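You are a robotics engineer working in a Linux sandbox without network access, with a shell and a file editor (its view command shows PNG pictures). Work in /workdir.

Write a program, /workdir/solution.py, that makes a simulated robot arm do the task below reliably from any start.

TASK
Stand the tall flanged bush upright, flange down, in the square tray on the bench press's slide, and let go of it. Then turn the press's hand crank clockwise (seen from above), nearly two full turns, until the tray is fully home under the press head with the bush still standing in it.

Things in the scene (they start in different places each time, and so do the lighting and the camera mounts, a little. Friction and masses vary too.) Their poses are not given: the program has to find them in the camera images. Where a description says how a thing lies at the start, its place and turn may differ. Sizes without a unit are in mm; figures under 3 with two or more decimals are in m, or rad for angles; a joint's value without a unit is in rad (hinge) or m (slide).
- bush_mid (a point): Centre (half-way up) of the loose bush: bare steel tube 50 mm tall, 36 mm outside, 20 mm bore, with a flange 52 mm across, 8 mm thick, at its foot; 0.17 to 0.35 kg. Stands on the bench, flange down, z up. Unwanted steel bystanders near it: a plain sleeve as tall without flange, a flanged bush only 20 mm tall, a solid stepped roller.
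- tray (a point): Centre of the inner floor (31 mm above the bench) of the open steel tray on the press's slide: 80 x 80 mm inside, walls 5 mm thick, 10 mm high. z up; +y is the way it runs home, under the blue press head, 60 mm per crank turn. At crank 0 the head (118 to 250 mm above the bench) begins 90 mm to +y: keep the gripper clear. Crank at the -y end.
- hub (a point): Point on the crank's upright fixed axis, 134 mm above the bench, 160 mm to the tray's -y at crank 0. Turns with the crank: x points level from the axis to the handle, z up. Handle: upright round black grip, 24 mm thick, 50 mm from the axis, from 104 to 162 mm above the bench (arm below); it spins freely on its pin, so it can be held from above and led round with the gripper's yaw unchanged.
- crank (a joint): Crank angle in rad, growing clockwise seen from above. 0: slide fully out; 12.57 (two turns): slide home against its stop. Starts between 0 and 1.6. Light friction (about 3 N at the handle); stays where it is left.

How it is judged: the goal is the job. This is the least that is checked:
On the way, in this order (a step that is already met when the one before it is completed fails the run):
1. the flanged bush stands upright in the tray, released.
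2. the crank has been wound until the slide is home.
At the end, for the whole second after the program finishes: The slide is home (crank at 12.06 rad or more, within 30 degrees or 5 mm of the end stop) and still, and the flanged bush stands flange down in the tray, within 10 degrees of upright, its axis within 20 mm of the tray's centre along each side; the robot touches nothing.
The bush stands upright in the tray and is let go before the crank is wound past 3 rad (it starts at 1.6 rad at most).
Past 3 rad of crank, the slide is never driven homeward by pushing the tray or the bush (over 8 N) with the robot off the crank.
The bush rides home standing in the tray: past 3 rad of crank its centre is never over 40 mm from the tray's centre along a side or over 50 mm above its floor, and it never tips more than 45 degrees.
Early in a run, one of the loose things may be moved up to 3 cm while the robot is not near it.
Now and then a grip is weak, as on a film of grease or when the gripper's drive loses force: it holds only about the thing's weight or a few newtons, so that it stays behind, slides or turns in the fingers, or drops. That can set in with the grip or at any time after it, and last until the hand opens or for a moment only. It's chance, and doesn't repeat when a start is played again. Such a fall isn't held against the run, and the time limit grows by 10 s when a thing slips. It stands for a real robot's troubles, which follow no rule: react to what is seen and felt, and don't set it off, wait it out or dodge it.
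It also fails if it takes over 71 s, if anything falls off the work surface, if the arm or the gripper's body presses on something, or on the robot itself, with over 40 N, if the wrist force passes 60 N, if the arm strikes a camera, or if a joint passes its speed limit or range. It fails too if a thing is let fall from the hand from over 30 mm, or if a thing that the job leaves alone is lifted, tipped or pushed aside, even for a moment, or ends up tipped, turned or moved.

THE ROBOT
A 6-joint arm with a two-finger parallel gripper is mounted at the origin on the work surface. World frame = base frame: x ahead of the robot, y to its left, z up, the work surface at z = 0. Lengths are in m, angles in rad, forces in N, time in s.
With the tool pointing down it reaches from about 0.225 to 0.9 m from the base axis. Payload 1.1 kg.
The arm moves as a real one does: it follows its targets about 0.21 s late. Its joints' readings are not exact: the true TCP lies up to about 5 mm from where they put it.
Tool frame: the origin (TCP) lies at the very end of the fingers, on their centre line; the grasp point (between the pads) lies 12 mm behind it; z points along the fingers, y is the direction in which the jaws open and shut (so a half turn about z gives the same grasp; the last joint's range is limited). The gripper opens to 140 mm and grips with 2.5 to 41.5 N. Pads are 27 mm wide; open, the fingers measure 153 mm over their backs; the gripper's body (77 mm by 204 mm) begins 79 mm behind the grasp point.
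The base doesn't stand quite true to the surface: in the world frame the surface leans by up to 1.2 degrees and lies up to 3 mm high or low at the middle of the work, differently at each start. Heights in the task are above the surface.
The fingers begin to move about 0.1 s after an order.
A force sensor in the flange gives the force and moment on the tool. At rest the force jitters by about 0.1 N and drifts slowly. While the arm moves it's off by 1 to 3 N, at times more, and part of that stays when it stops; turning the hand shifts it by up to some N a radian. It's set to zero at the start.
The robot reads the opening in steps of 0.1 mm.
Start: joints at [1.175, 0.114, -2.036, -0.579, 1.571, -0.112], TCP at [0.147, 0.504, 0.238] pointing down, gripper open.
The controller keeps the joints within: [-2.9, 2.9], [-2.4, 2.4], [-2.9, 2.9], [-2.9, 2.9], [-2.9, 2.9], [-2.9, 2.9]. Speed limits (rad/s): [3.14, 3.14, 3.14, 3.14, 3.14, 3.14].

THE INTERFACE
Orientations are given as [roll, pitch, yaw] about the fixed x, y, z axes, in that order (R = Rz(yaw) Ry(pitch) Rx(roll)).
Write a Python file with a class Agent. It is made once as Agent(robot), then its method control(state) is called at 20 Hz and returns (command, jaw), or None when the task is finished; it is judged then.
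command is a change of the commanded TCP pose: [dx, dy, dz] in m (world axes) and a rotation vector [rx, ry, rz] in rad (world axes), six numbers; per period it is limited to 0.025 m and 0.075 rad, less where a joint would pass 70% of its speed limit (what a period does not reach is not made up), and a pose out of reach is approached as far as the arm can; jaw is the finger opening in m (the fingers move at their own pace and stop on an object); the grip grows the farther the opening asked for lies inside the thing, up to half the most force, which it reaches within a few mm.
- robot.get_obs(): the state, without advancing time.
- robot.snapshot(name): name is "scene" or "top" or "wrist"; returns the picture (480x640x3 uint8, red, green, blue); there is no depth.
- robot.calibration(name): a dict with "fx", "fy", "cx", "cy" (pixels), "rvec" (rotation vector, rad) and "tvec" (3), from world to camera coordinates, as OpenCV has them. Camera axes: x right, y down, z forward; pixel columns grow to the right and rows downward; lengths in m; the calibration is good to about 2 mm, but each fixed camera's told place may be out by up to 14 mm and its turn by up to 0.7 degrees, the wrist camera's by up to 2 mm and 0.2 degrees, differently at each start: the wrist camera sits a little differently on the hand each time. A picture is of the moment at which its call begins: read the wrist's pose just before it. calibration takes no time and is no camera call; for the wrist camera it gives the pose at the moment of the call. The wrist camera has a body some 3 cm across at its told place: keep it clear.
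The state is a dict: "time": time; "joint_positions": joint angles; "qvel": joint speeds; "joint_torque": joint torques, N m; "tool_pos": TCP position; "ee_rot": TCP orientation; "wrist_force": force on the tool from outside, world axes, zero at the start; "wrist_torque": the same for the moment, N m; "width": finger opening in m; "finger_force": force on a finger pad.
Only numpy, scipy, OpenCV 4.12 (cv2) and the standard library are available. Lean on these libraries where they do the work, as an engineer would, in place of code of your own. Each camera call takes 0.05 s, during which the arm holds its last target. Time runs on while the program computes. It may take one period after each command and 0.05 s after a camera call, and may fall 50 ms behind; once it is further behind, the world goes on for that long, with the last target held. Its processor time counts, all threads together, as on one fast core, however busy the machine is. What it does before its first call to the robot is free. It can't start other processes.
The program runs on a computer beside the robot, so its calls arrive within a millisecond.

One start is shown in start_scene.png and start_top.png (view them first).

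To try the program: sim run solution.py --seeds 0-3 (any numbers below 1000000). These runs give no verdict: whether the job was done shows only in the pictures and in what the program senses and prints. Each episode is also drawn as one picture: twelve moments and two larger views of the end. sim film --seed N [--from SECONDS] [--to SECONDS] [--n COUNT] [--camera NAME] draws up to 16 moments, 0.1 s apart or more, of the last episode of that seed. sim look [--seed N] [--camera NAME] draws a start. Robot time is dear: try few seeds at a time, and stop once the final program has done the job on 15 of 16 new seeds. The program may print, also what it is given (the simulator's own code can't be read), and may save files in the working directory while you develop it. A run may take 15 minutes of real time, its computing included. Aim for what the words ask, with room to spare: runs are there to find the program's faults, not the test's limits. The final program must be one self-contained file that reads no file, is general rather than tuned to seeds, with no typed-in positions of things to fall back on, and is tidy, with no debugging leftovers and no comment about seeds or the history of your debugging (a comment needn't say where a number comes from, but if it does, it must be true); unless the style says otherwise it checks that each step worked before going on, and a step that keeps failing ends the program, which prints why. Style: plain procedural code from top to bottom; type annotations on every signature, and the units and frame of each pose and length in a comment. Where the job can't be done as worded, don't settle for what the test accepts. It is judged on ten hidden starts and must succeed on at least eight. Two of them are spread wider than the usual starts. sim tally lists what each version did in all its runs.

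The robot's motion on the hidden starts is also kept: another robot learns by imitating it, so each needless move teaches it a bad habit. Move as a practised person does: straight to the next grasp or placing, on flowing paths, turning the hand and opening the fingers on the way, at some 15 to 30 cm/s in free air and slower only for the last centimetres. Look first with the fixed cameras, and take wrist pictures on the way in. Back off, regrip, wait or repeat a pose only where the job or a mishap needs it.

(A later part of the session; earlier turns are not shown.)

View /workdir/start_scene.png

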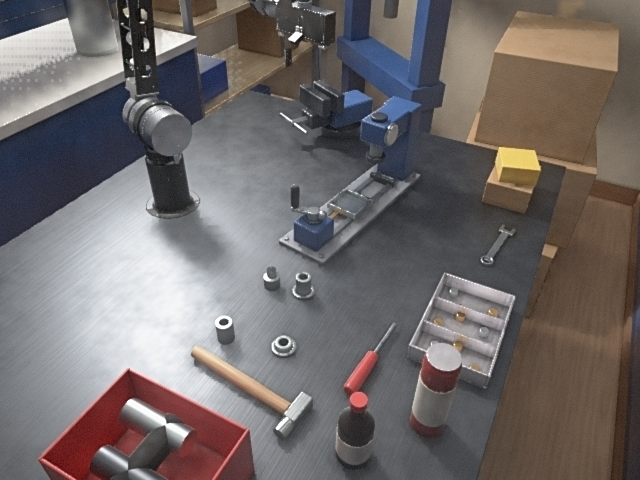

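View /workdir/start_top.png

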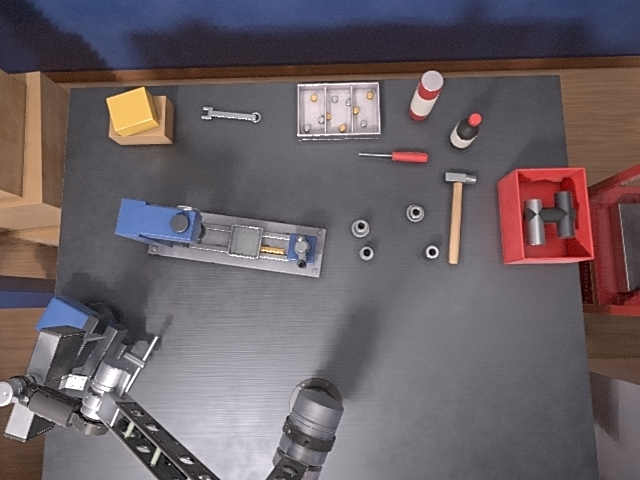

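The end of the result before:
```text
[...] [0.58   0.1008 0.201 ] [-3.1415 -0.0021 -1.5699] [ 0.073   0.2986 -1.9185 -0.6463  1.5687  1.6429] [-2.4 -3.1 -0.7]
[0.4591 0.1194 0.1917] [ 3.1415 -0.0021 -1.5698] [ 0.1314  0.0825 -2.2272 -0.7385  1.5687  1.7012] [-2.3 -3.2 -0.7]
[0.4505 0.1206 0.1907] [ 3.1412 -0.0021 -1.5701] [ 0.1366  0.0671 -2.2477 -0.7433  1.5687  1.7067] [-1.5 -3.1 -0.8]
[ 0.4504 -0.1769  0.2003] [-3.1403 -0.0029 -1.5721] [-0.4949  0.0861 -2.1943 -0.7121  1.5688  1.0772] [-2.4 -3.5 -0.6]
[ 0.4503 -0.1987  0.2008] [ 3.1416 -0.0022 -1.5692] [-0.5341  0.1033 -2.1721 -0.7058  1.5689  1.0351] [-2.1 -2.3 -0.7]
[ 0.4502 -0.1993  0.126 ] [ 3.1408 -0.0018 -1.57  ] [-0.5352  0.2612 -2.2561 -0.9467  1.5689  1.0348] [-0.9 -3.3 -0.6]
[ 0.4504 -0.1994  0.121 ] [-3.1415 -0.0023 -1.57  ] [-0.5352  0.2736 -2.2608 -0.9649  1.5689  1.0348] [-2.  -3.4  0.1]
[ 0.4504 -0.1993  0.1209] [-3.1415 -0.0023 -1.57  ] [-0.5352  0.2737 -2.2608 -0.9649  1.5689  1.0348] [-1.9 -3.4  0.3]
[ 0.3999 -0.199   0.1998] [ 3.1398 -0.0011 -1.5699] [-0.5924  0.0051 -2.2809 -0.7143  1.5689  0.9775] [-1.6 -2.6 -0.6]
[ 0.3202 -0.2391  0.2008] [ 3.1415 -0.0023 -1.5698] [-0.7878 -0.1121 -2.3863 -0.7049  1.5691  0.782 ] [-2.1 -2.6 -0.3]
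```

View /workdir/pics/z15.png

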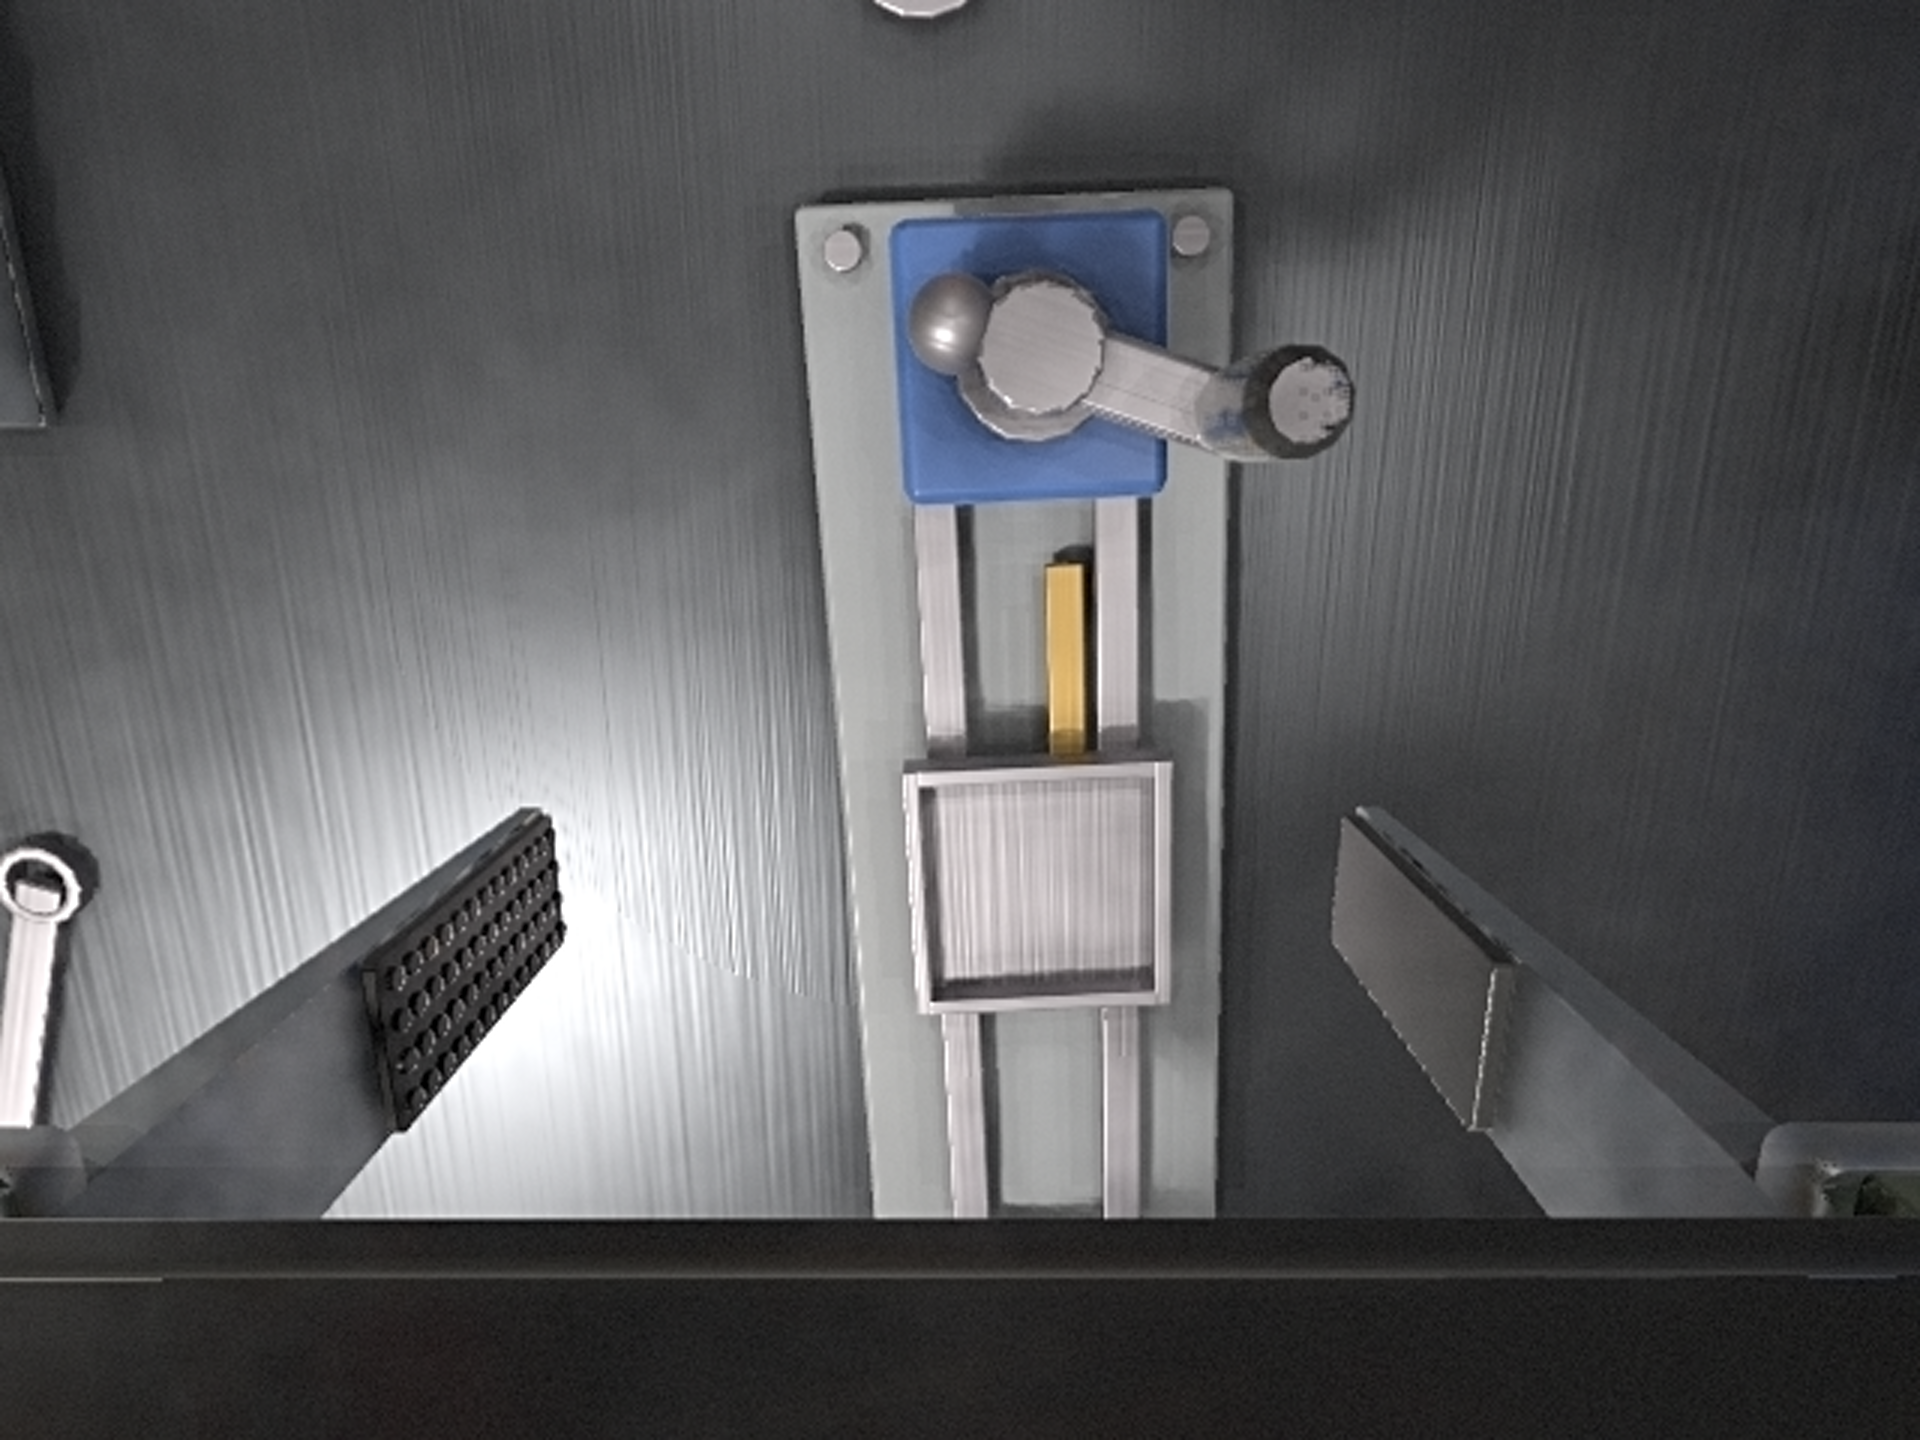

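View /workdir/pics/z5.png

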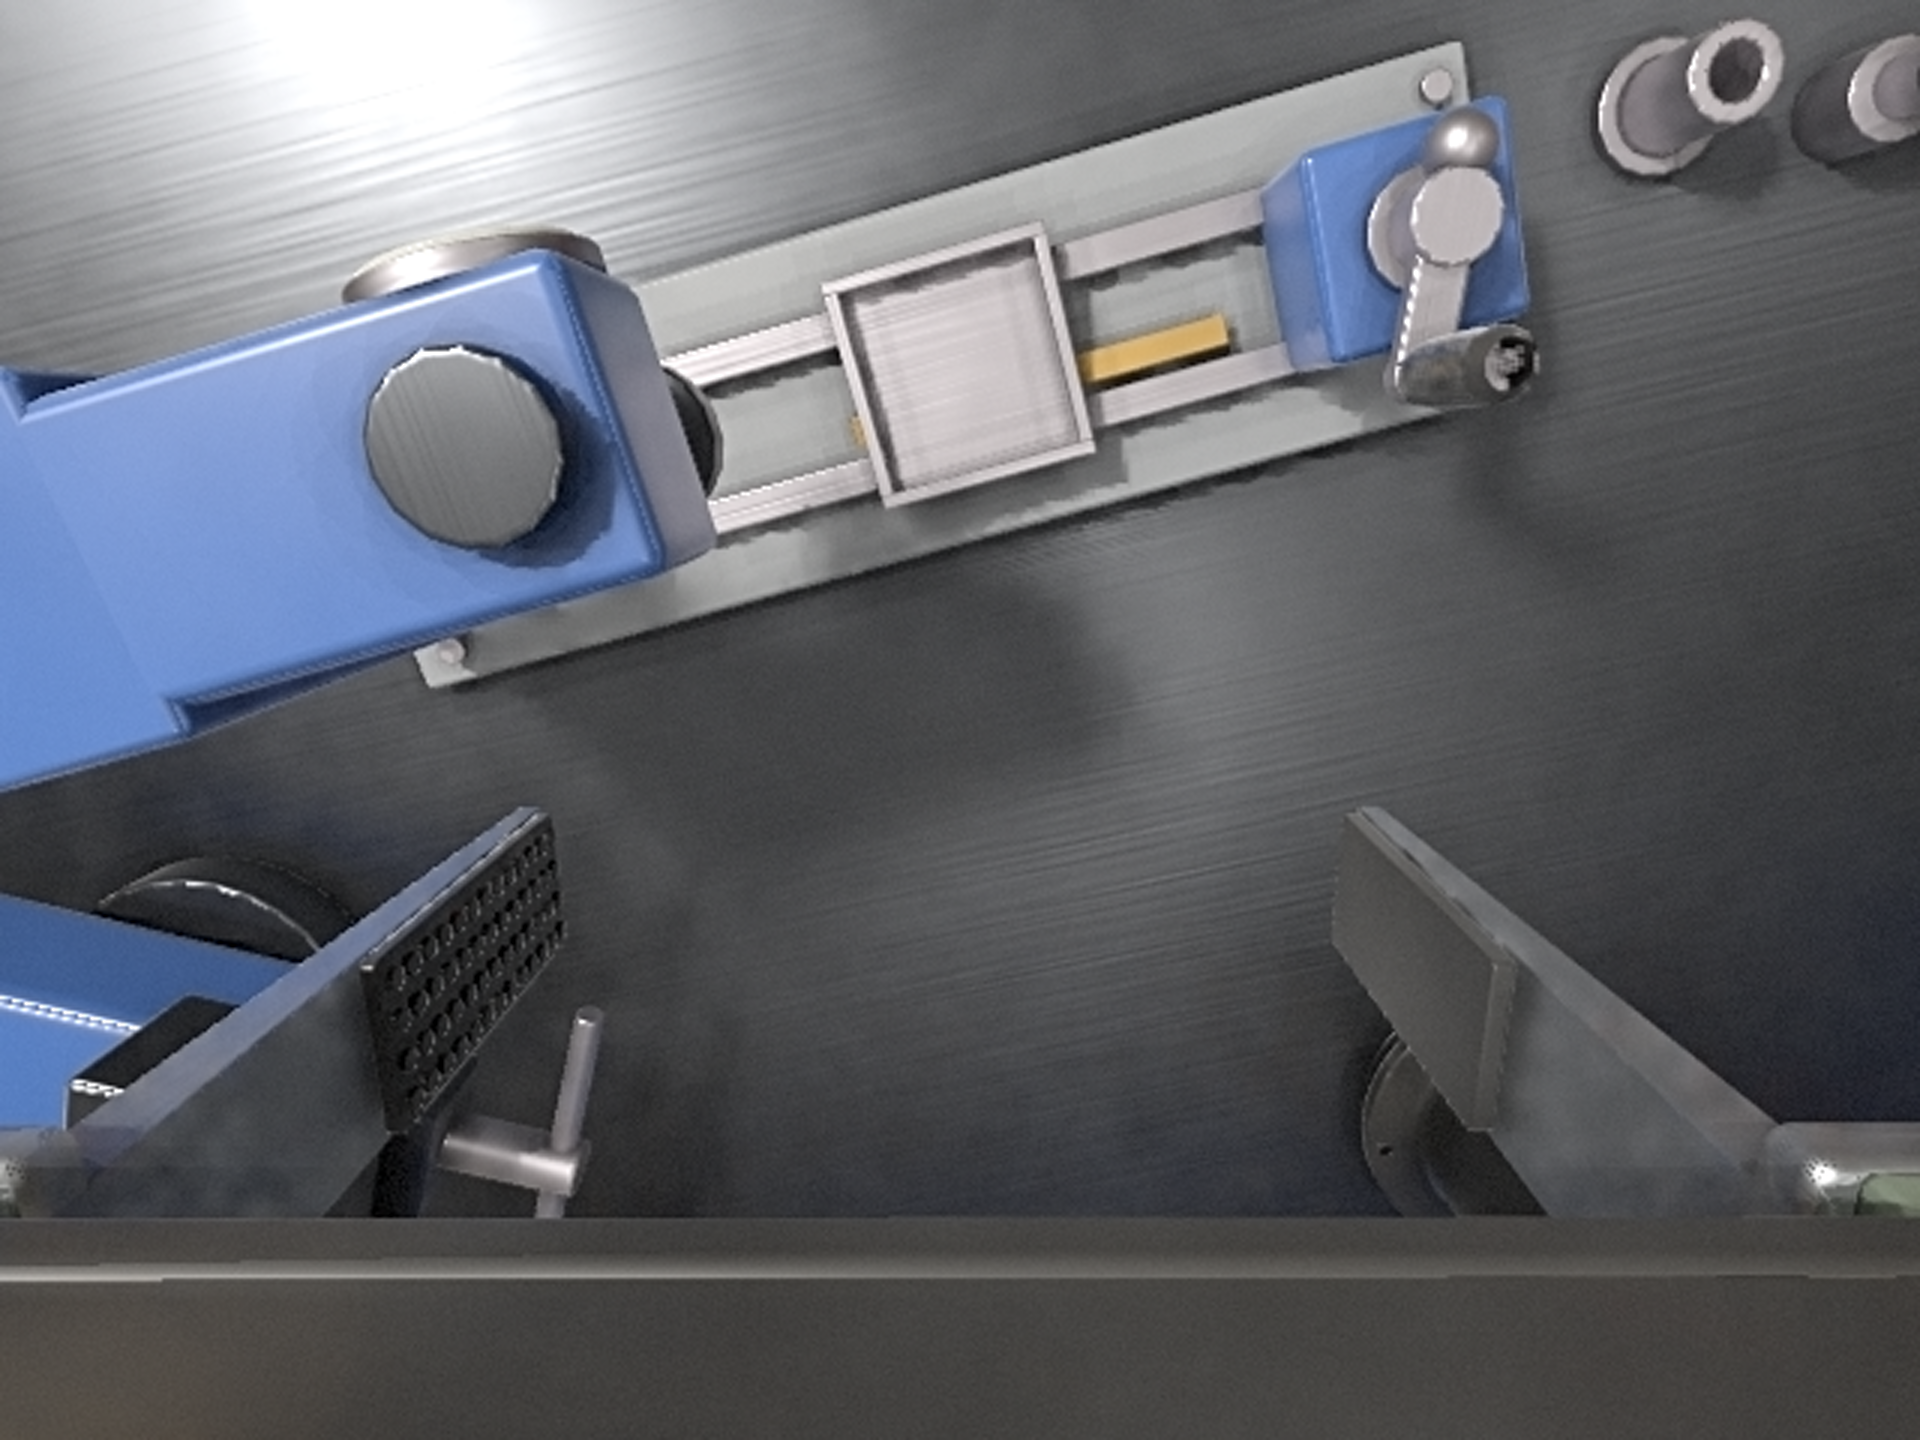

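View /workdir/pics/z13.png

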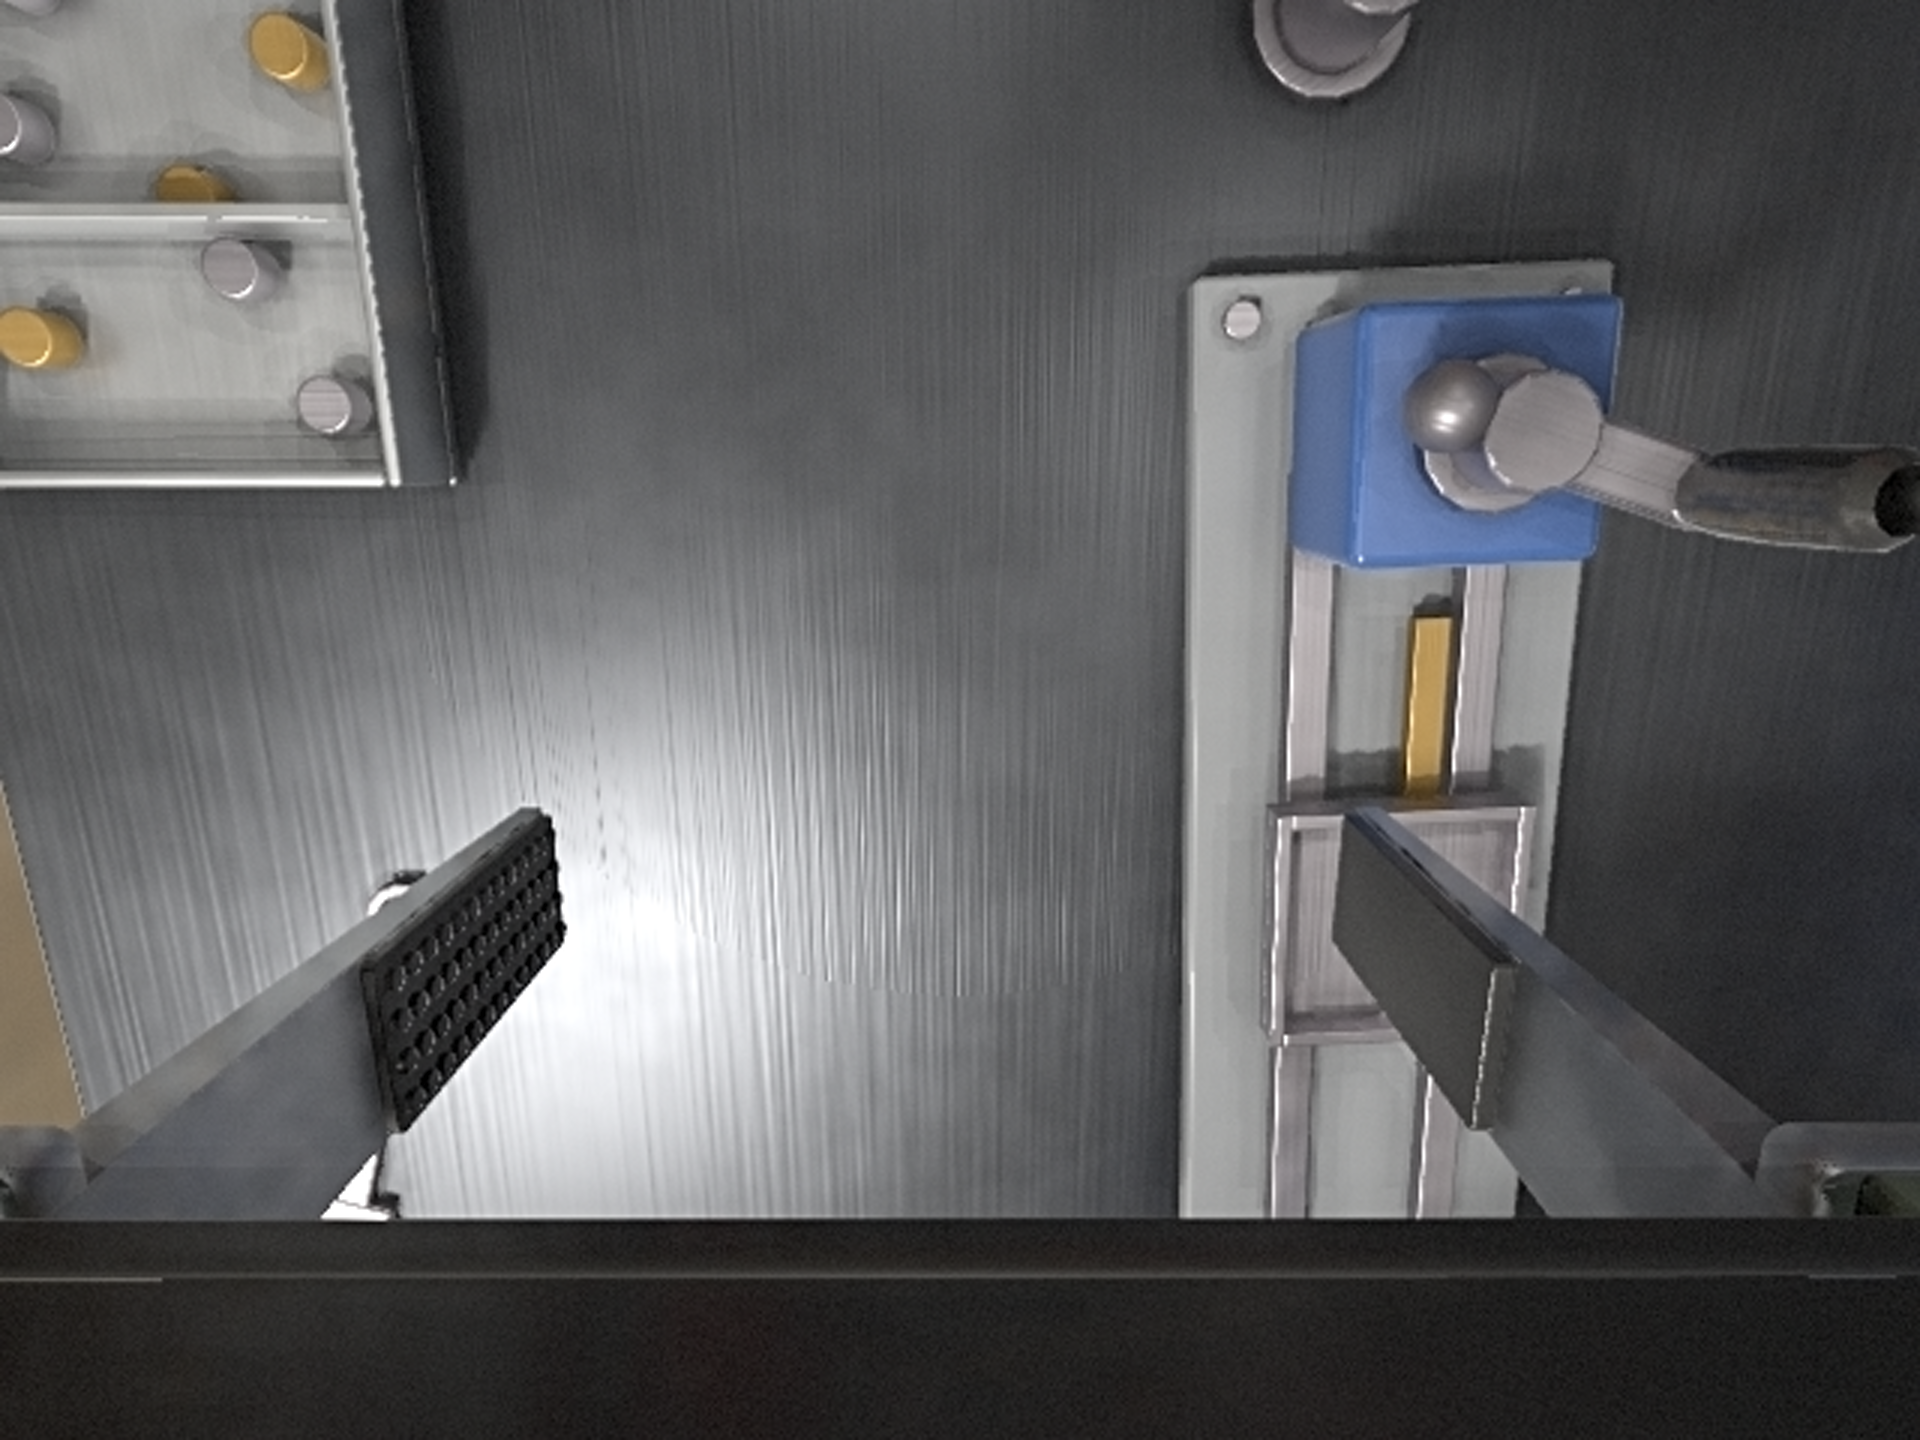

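```bash
cd /workdir; cat > tri.py <<'E'
import pickle,cv2,numpy as np
np.set_printoptions(precision=1,suppress=True,linewidth=200)
P,L=pickle.load(open('d/s00.pkl','rb'))
def ray(i,x,y):
    c=P[i][2];R=cv2.Rodrigues(c['rvec'])[0];o=-R.T@c['tvec']
    d=R.T@np.array([((x+.5)/3-.5-c['cx'])/c['fx'],((y+.5)/3-.5-c['cy'])/c['fy'],1]);return o,d/np.linalg.norm(d)
def tri(ob):
    A=0;b=0;rs=[ray(i,*q) for i,q in ob.items()]
    for o,d in rs: M=np.eye(3)-np.outer(d,d);A=A+M;b=b+M@o
    X=np.linalg.solve(A,b);return X,[1e3*np.linalg.norm(np.cross(X-o,d)) for o,d in rs]
pts={'plate+-':{15:(797,208),5:(1461,42),13:(1192,280)},'plate--':{15:(1232,187),13:(1612,260)},
'box+-':{15:(891,220),5:(1505,95),13:(1364,303)},'box++':{15:(907,505),5:(1303,155),13:(1355,567)},'box-+':{15:(1165,495),5:(1335,365),13:(1595,557)},'box--':{15:(1166,209),5:(1530,308),13:(1622,296)},
'cap':{15:(1041,346),5:(1457,215),13:(1543,429)},'ball':{15:(958,325),5:(1460,145),13:(1452,406)},'handle':{15:(1310,402),5:(1512,362),13:(1905,500)},
'tray+-':{15:(904,772),5:(1044,233),13:(1278,817)},'tray--':{15:(1172,763),5:(1096,451),13:(1535,806)},'tray-+':{15:(1169,1002),5:(886,507)},'tray++':{15:(920,1013),5:(823,294),13:(1271,1046)},
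'brass+':{15:(1047,565),5:(1222,316),13:(1415,618)},'brass-':{15:(1084,563),5:(1229,345),13:(1451,617)},'bolt':{15:(843,249),5:(1436,85),13:(1243,318)},
'plate-+':{5:(430,687),4:(3*203,3*125)},'knob':{5:(463,447),4:(3*362,3*27)},'head--':{5:(664,570),4:(3*399,3*104)},'step':{5:(172,700),4:(3*190,3*64)},
}
X={k:tri(v) for k,v in pts.items()}
tc=np.mean([X[k][0] for k in X if k.startswith('tray')],0);h=X['cap'][0];y=(tc-h)[:2];y/=np.linalg.norm(y)
R=np.array([[y[1],-y[0],0],[y[0],y[1],0],[0,0,1]]);print(h*1e3,np.degrees(np.arctan2(y[1],y[0])))
for k,(x,e) in X.items(): print(k,1e3*R@(x-[h[0],h[1],0]),np.array(e))
def atz(i,x,y,z):
    o,d=ray(i,x,y);p=o+d*(z-o[2])/d[2];return 1e3*R@(p-[h[0],h[1],0])
for q in[(917,520),(953,520),(1097,520),(1137,520)]: print('rail',atz(15,*q,.02))
for q in[(979,346),(1104,346),(1110,335),(1085,398),(1243,402),(1355,402)]: print(atz(15,*q,h[2]),atz(15,*q,.162))
for q in[(548,250),(664,570),(172,700),(187,735),(5,368),(20,415),(365,447),(562,447)]: print(atz(5,*q,.25))
for q in[(735-640,66),(830-640,80)]: print(atz(4,3*q[0],3*q[1],.25))
G=[pickle.load(open('d/g%02d.pkl'%k,'rb')) for k in range(12)]
im=[cv2.resize(G[k]['scene'][80:420,180:520,::-1],None,fx=2.8,fy=2.8,interpolation=cv2.INTER_CUBIC) for k in (1,4)]
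im2=[cv2.resize(G[k]['top'][130:300,80:460,::-1],(952,426),interpolation=cv2.INTER_CUBIC) for k in (1,4)]
cv2.imwrite('pics/m.png',np.vstack([np.hstack(im),np.hstack(im2)]))
E
python3 tri.py
```

View /workdir/pics/m.png

View /workdir/pics/z19.png

View /workdir/pics/film_13_3.png

```text
[429.6  22.6 100.5] 92.33297190587336
plate+- [ 71.3 -53.4   6.3] [0.4 0.8 0.5]
plate-- [-67.1 -53.5   7.7] [0.1 0.1]
box+- [ 36.7 -35.8  69.7] [0.6 0.3 0.6]
box++ [36.2 37.2 73. ] [1.2 0.7 0.7]
box-+ [-36.   37.4  69.5] [1.1 0.6 0.6]
box-- [-35.3 -35.4  69.5] [0.  0.1 0.1]
cap [  0.    0.  100.5] [0.4 0.4 0.7]
ball [20.9 -6.6 94.4] [0.7 0.6 0.7]
handle [-47.9  17.  156.5] [0.6 0.3 0.4]
tray+- [ 43.9 127.8  34.2] [2.1 2.8 0.8]
tray-- [-44.2 126.9  37.6] [0.7 0.5 0.5]
tray-+ [-43.6 215.8  39.2] [0.2 0.2]
tray++ [ 43.9 217.8  36.4] [1.4 2.2 0.8]
brass+ [-5.5 62.  18.9] [0.5 0.5 0.1]
brass- [-17.5  61.8  20.2] [0.3 0.4 0.1]
bolt [ 56.6 -39.2  13.7] [0.3 0.5 0.7]
plate-+ [-67.4 440.6  17.8] [0.4 0.4]
knob [ -3.2 279.  244. ] [0.9 0.9]
head-- [-38.6 248.8 237.2] [0. 0.]
step [-36.9 375.5 232. ] [0.7 0.7]
rail [37.7 45.6 20. ]
rail [25.8 46.1 20. ]
rail [-21.8  48.   20. ]
rail [-35.1  48.5  20. ]
[ 15.4  -0.4 100.5] [ 15.7   5.3 162. ]
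[-15.    0.8 100.5] [ -7.6   6.2 162. ]
[-16.5  -1.7 100.5] [ -8.8   4.3 162. ]
[-10.2  12.7 100.5] [ -4.   15.4 162. ]
[-49.1  15.2 100.5] [-33.8  17.3 162. ]
[-76.7  16.3 100.5] [-55.   18.1 162. ]
[ 27.8 245.8 250. ]
[-38.2 244.7 250. ]
[-37.1 359.8 250. ]
[-45.3 360.2 250. ]
[ 35.6 361.1 250. ]
[ 26.5 362.7 250. ]
[  2.1 296.3 250. ]
[ -8.5 256.7 250. ]
[-48.6 420.2 250. ]
[-47.2 368.2 250. ]
```

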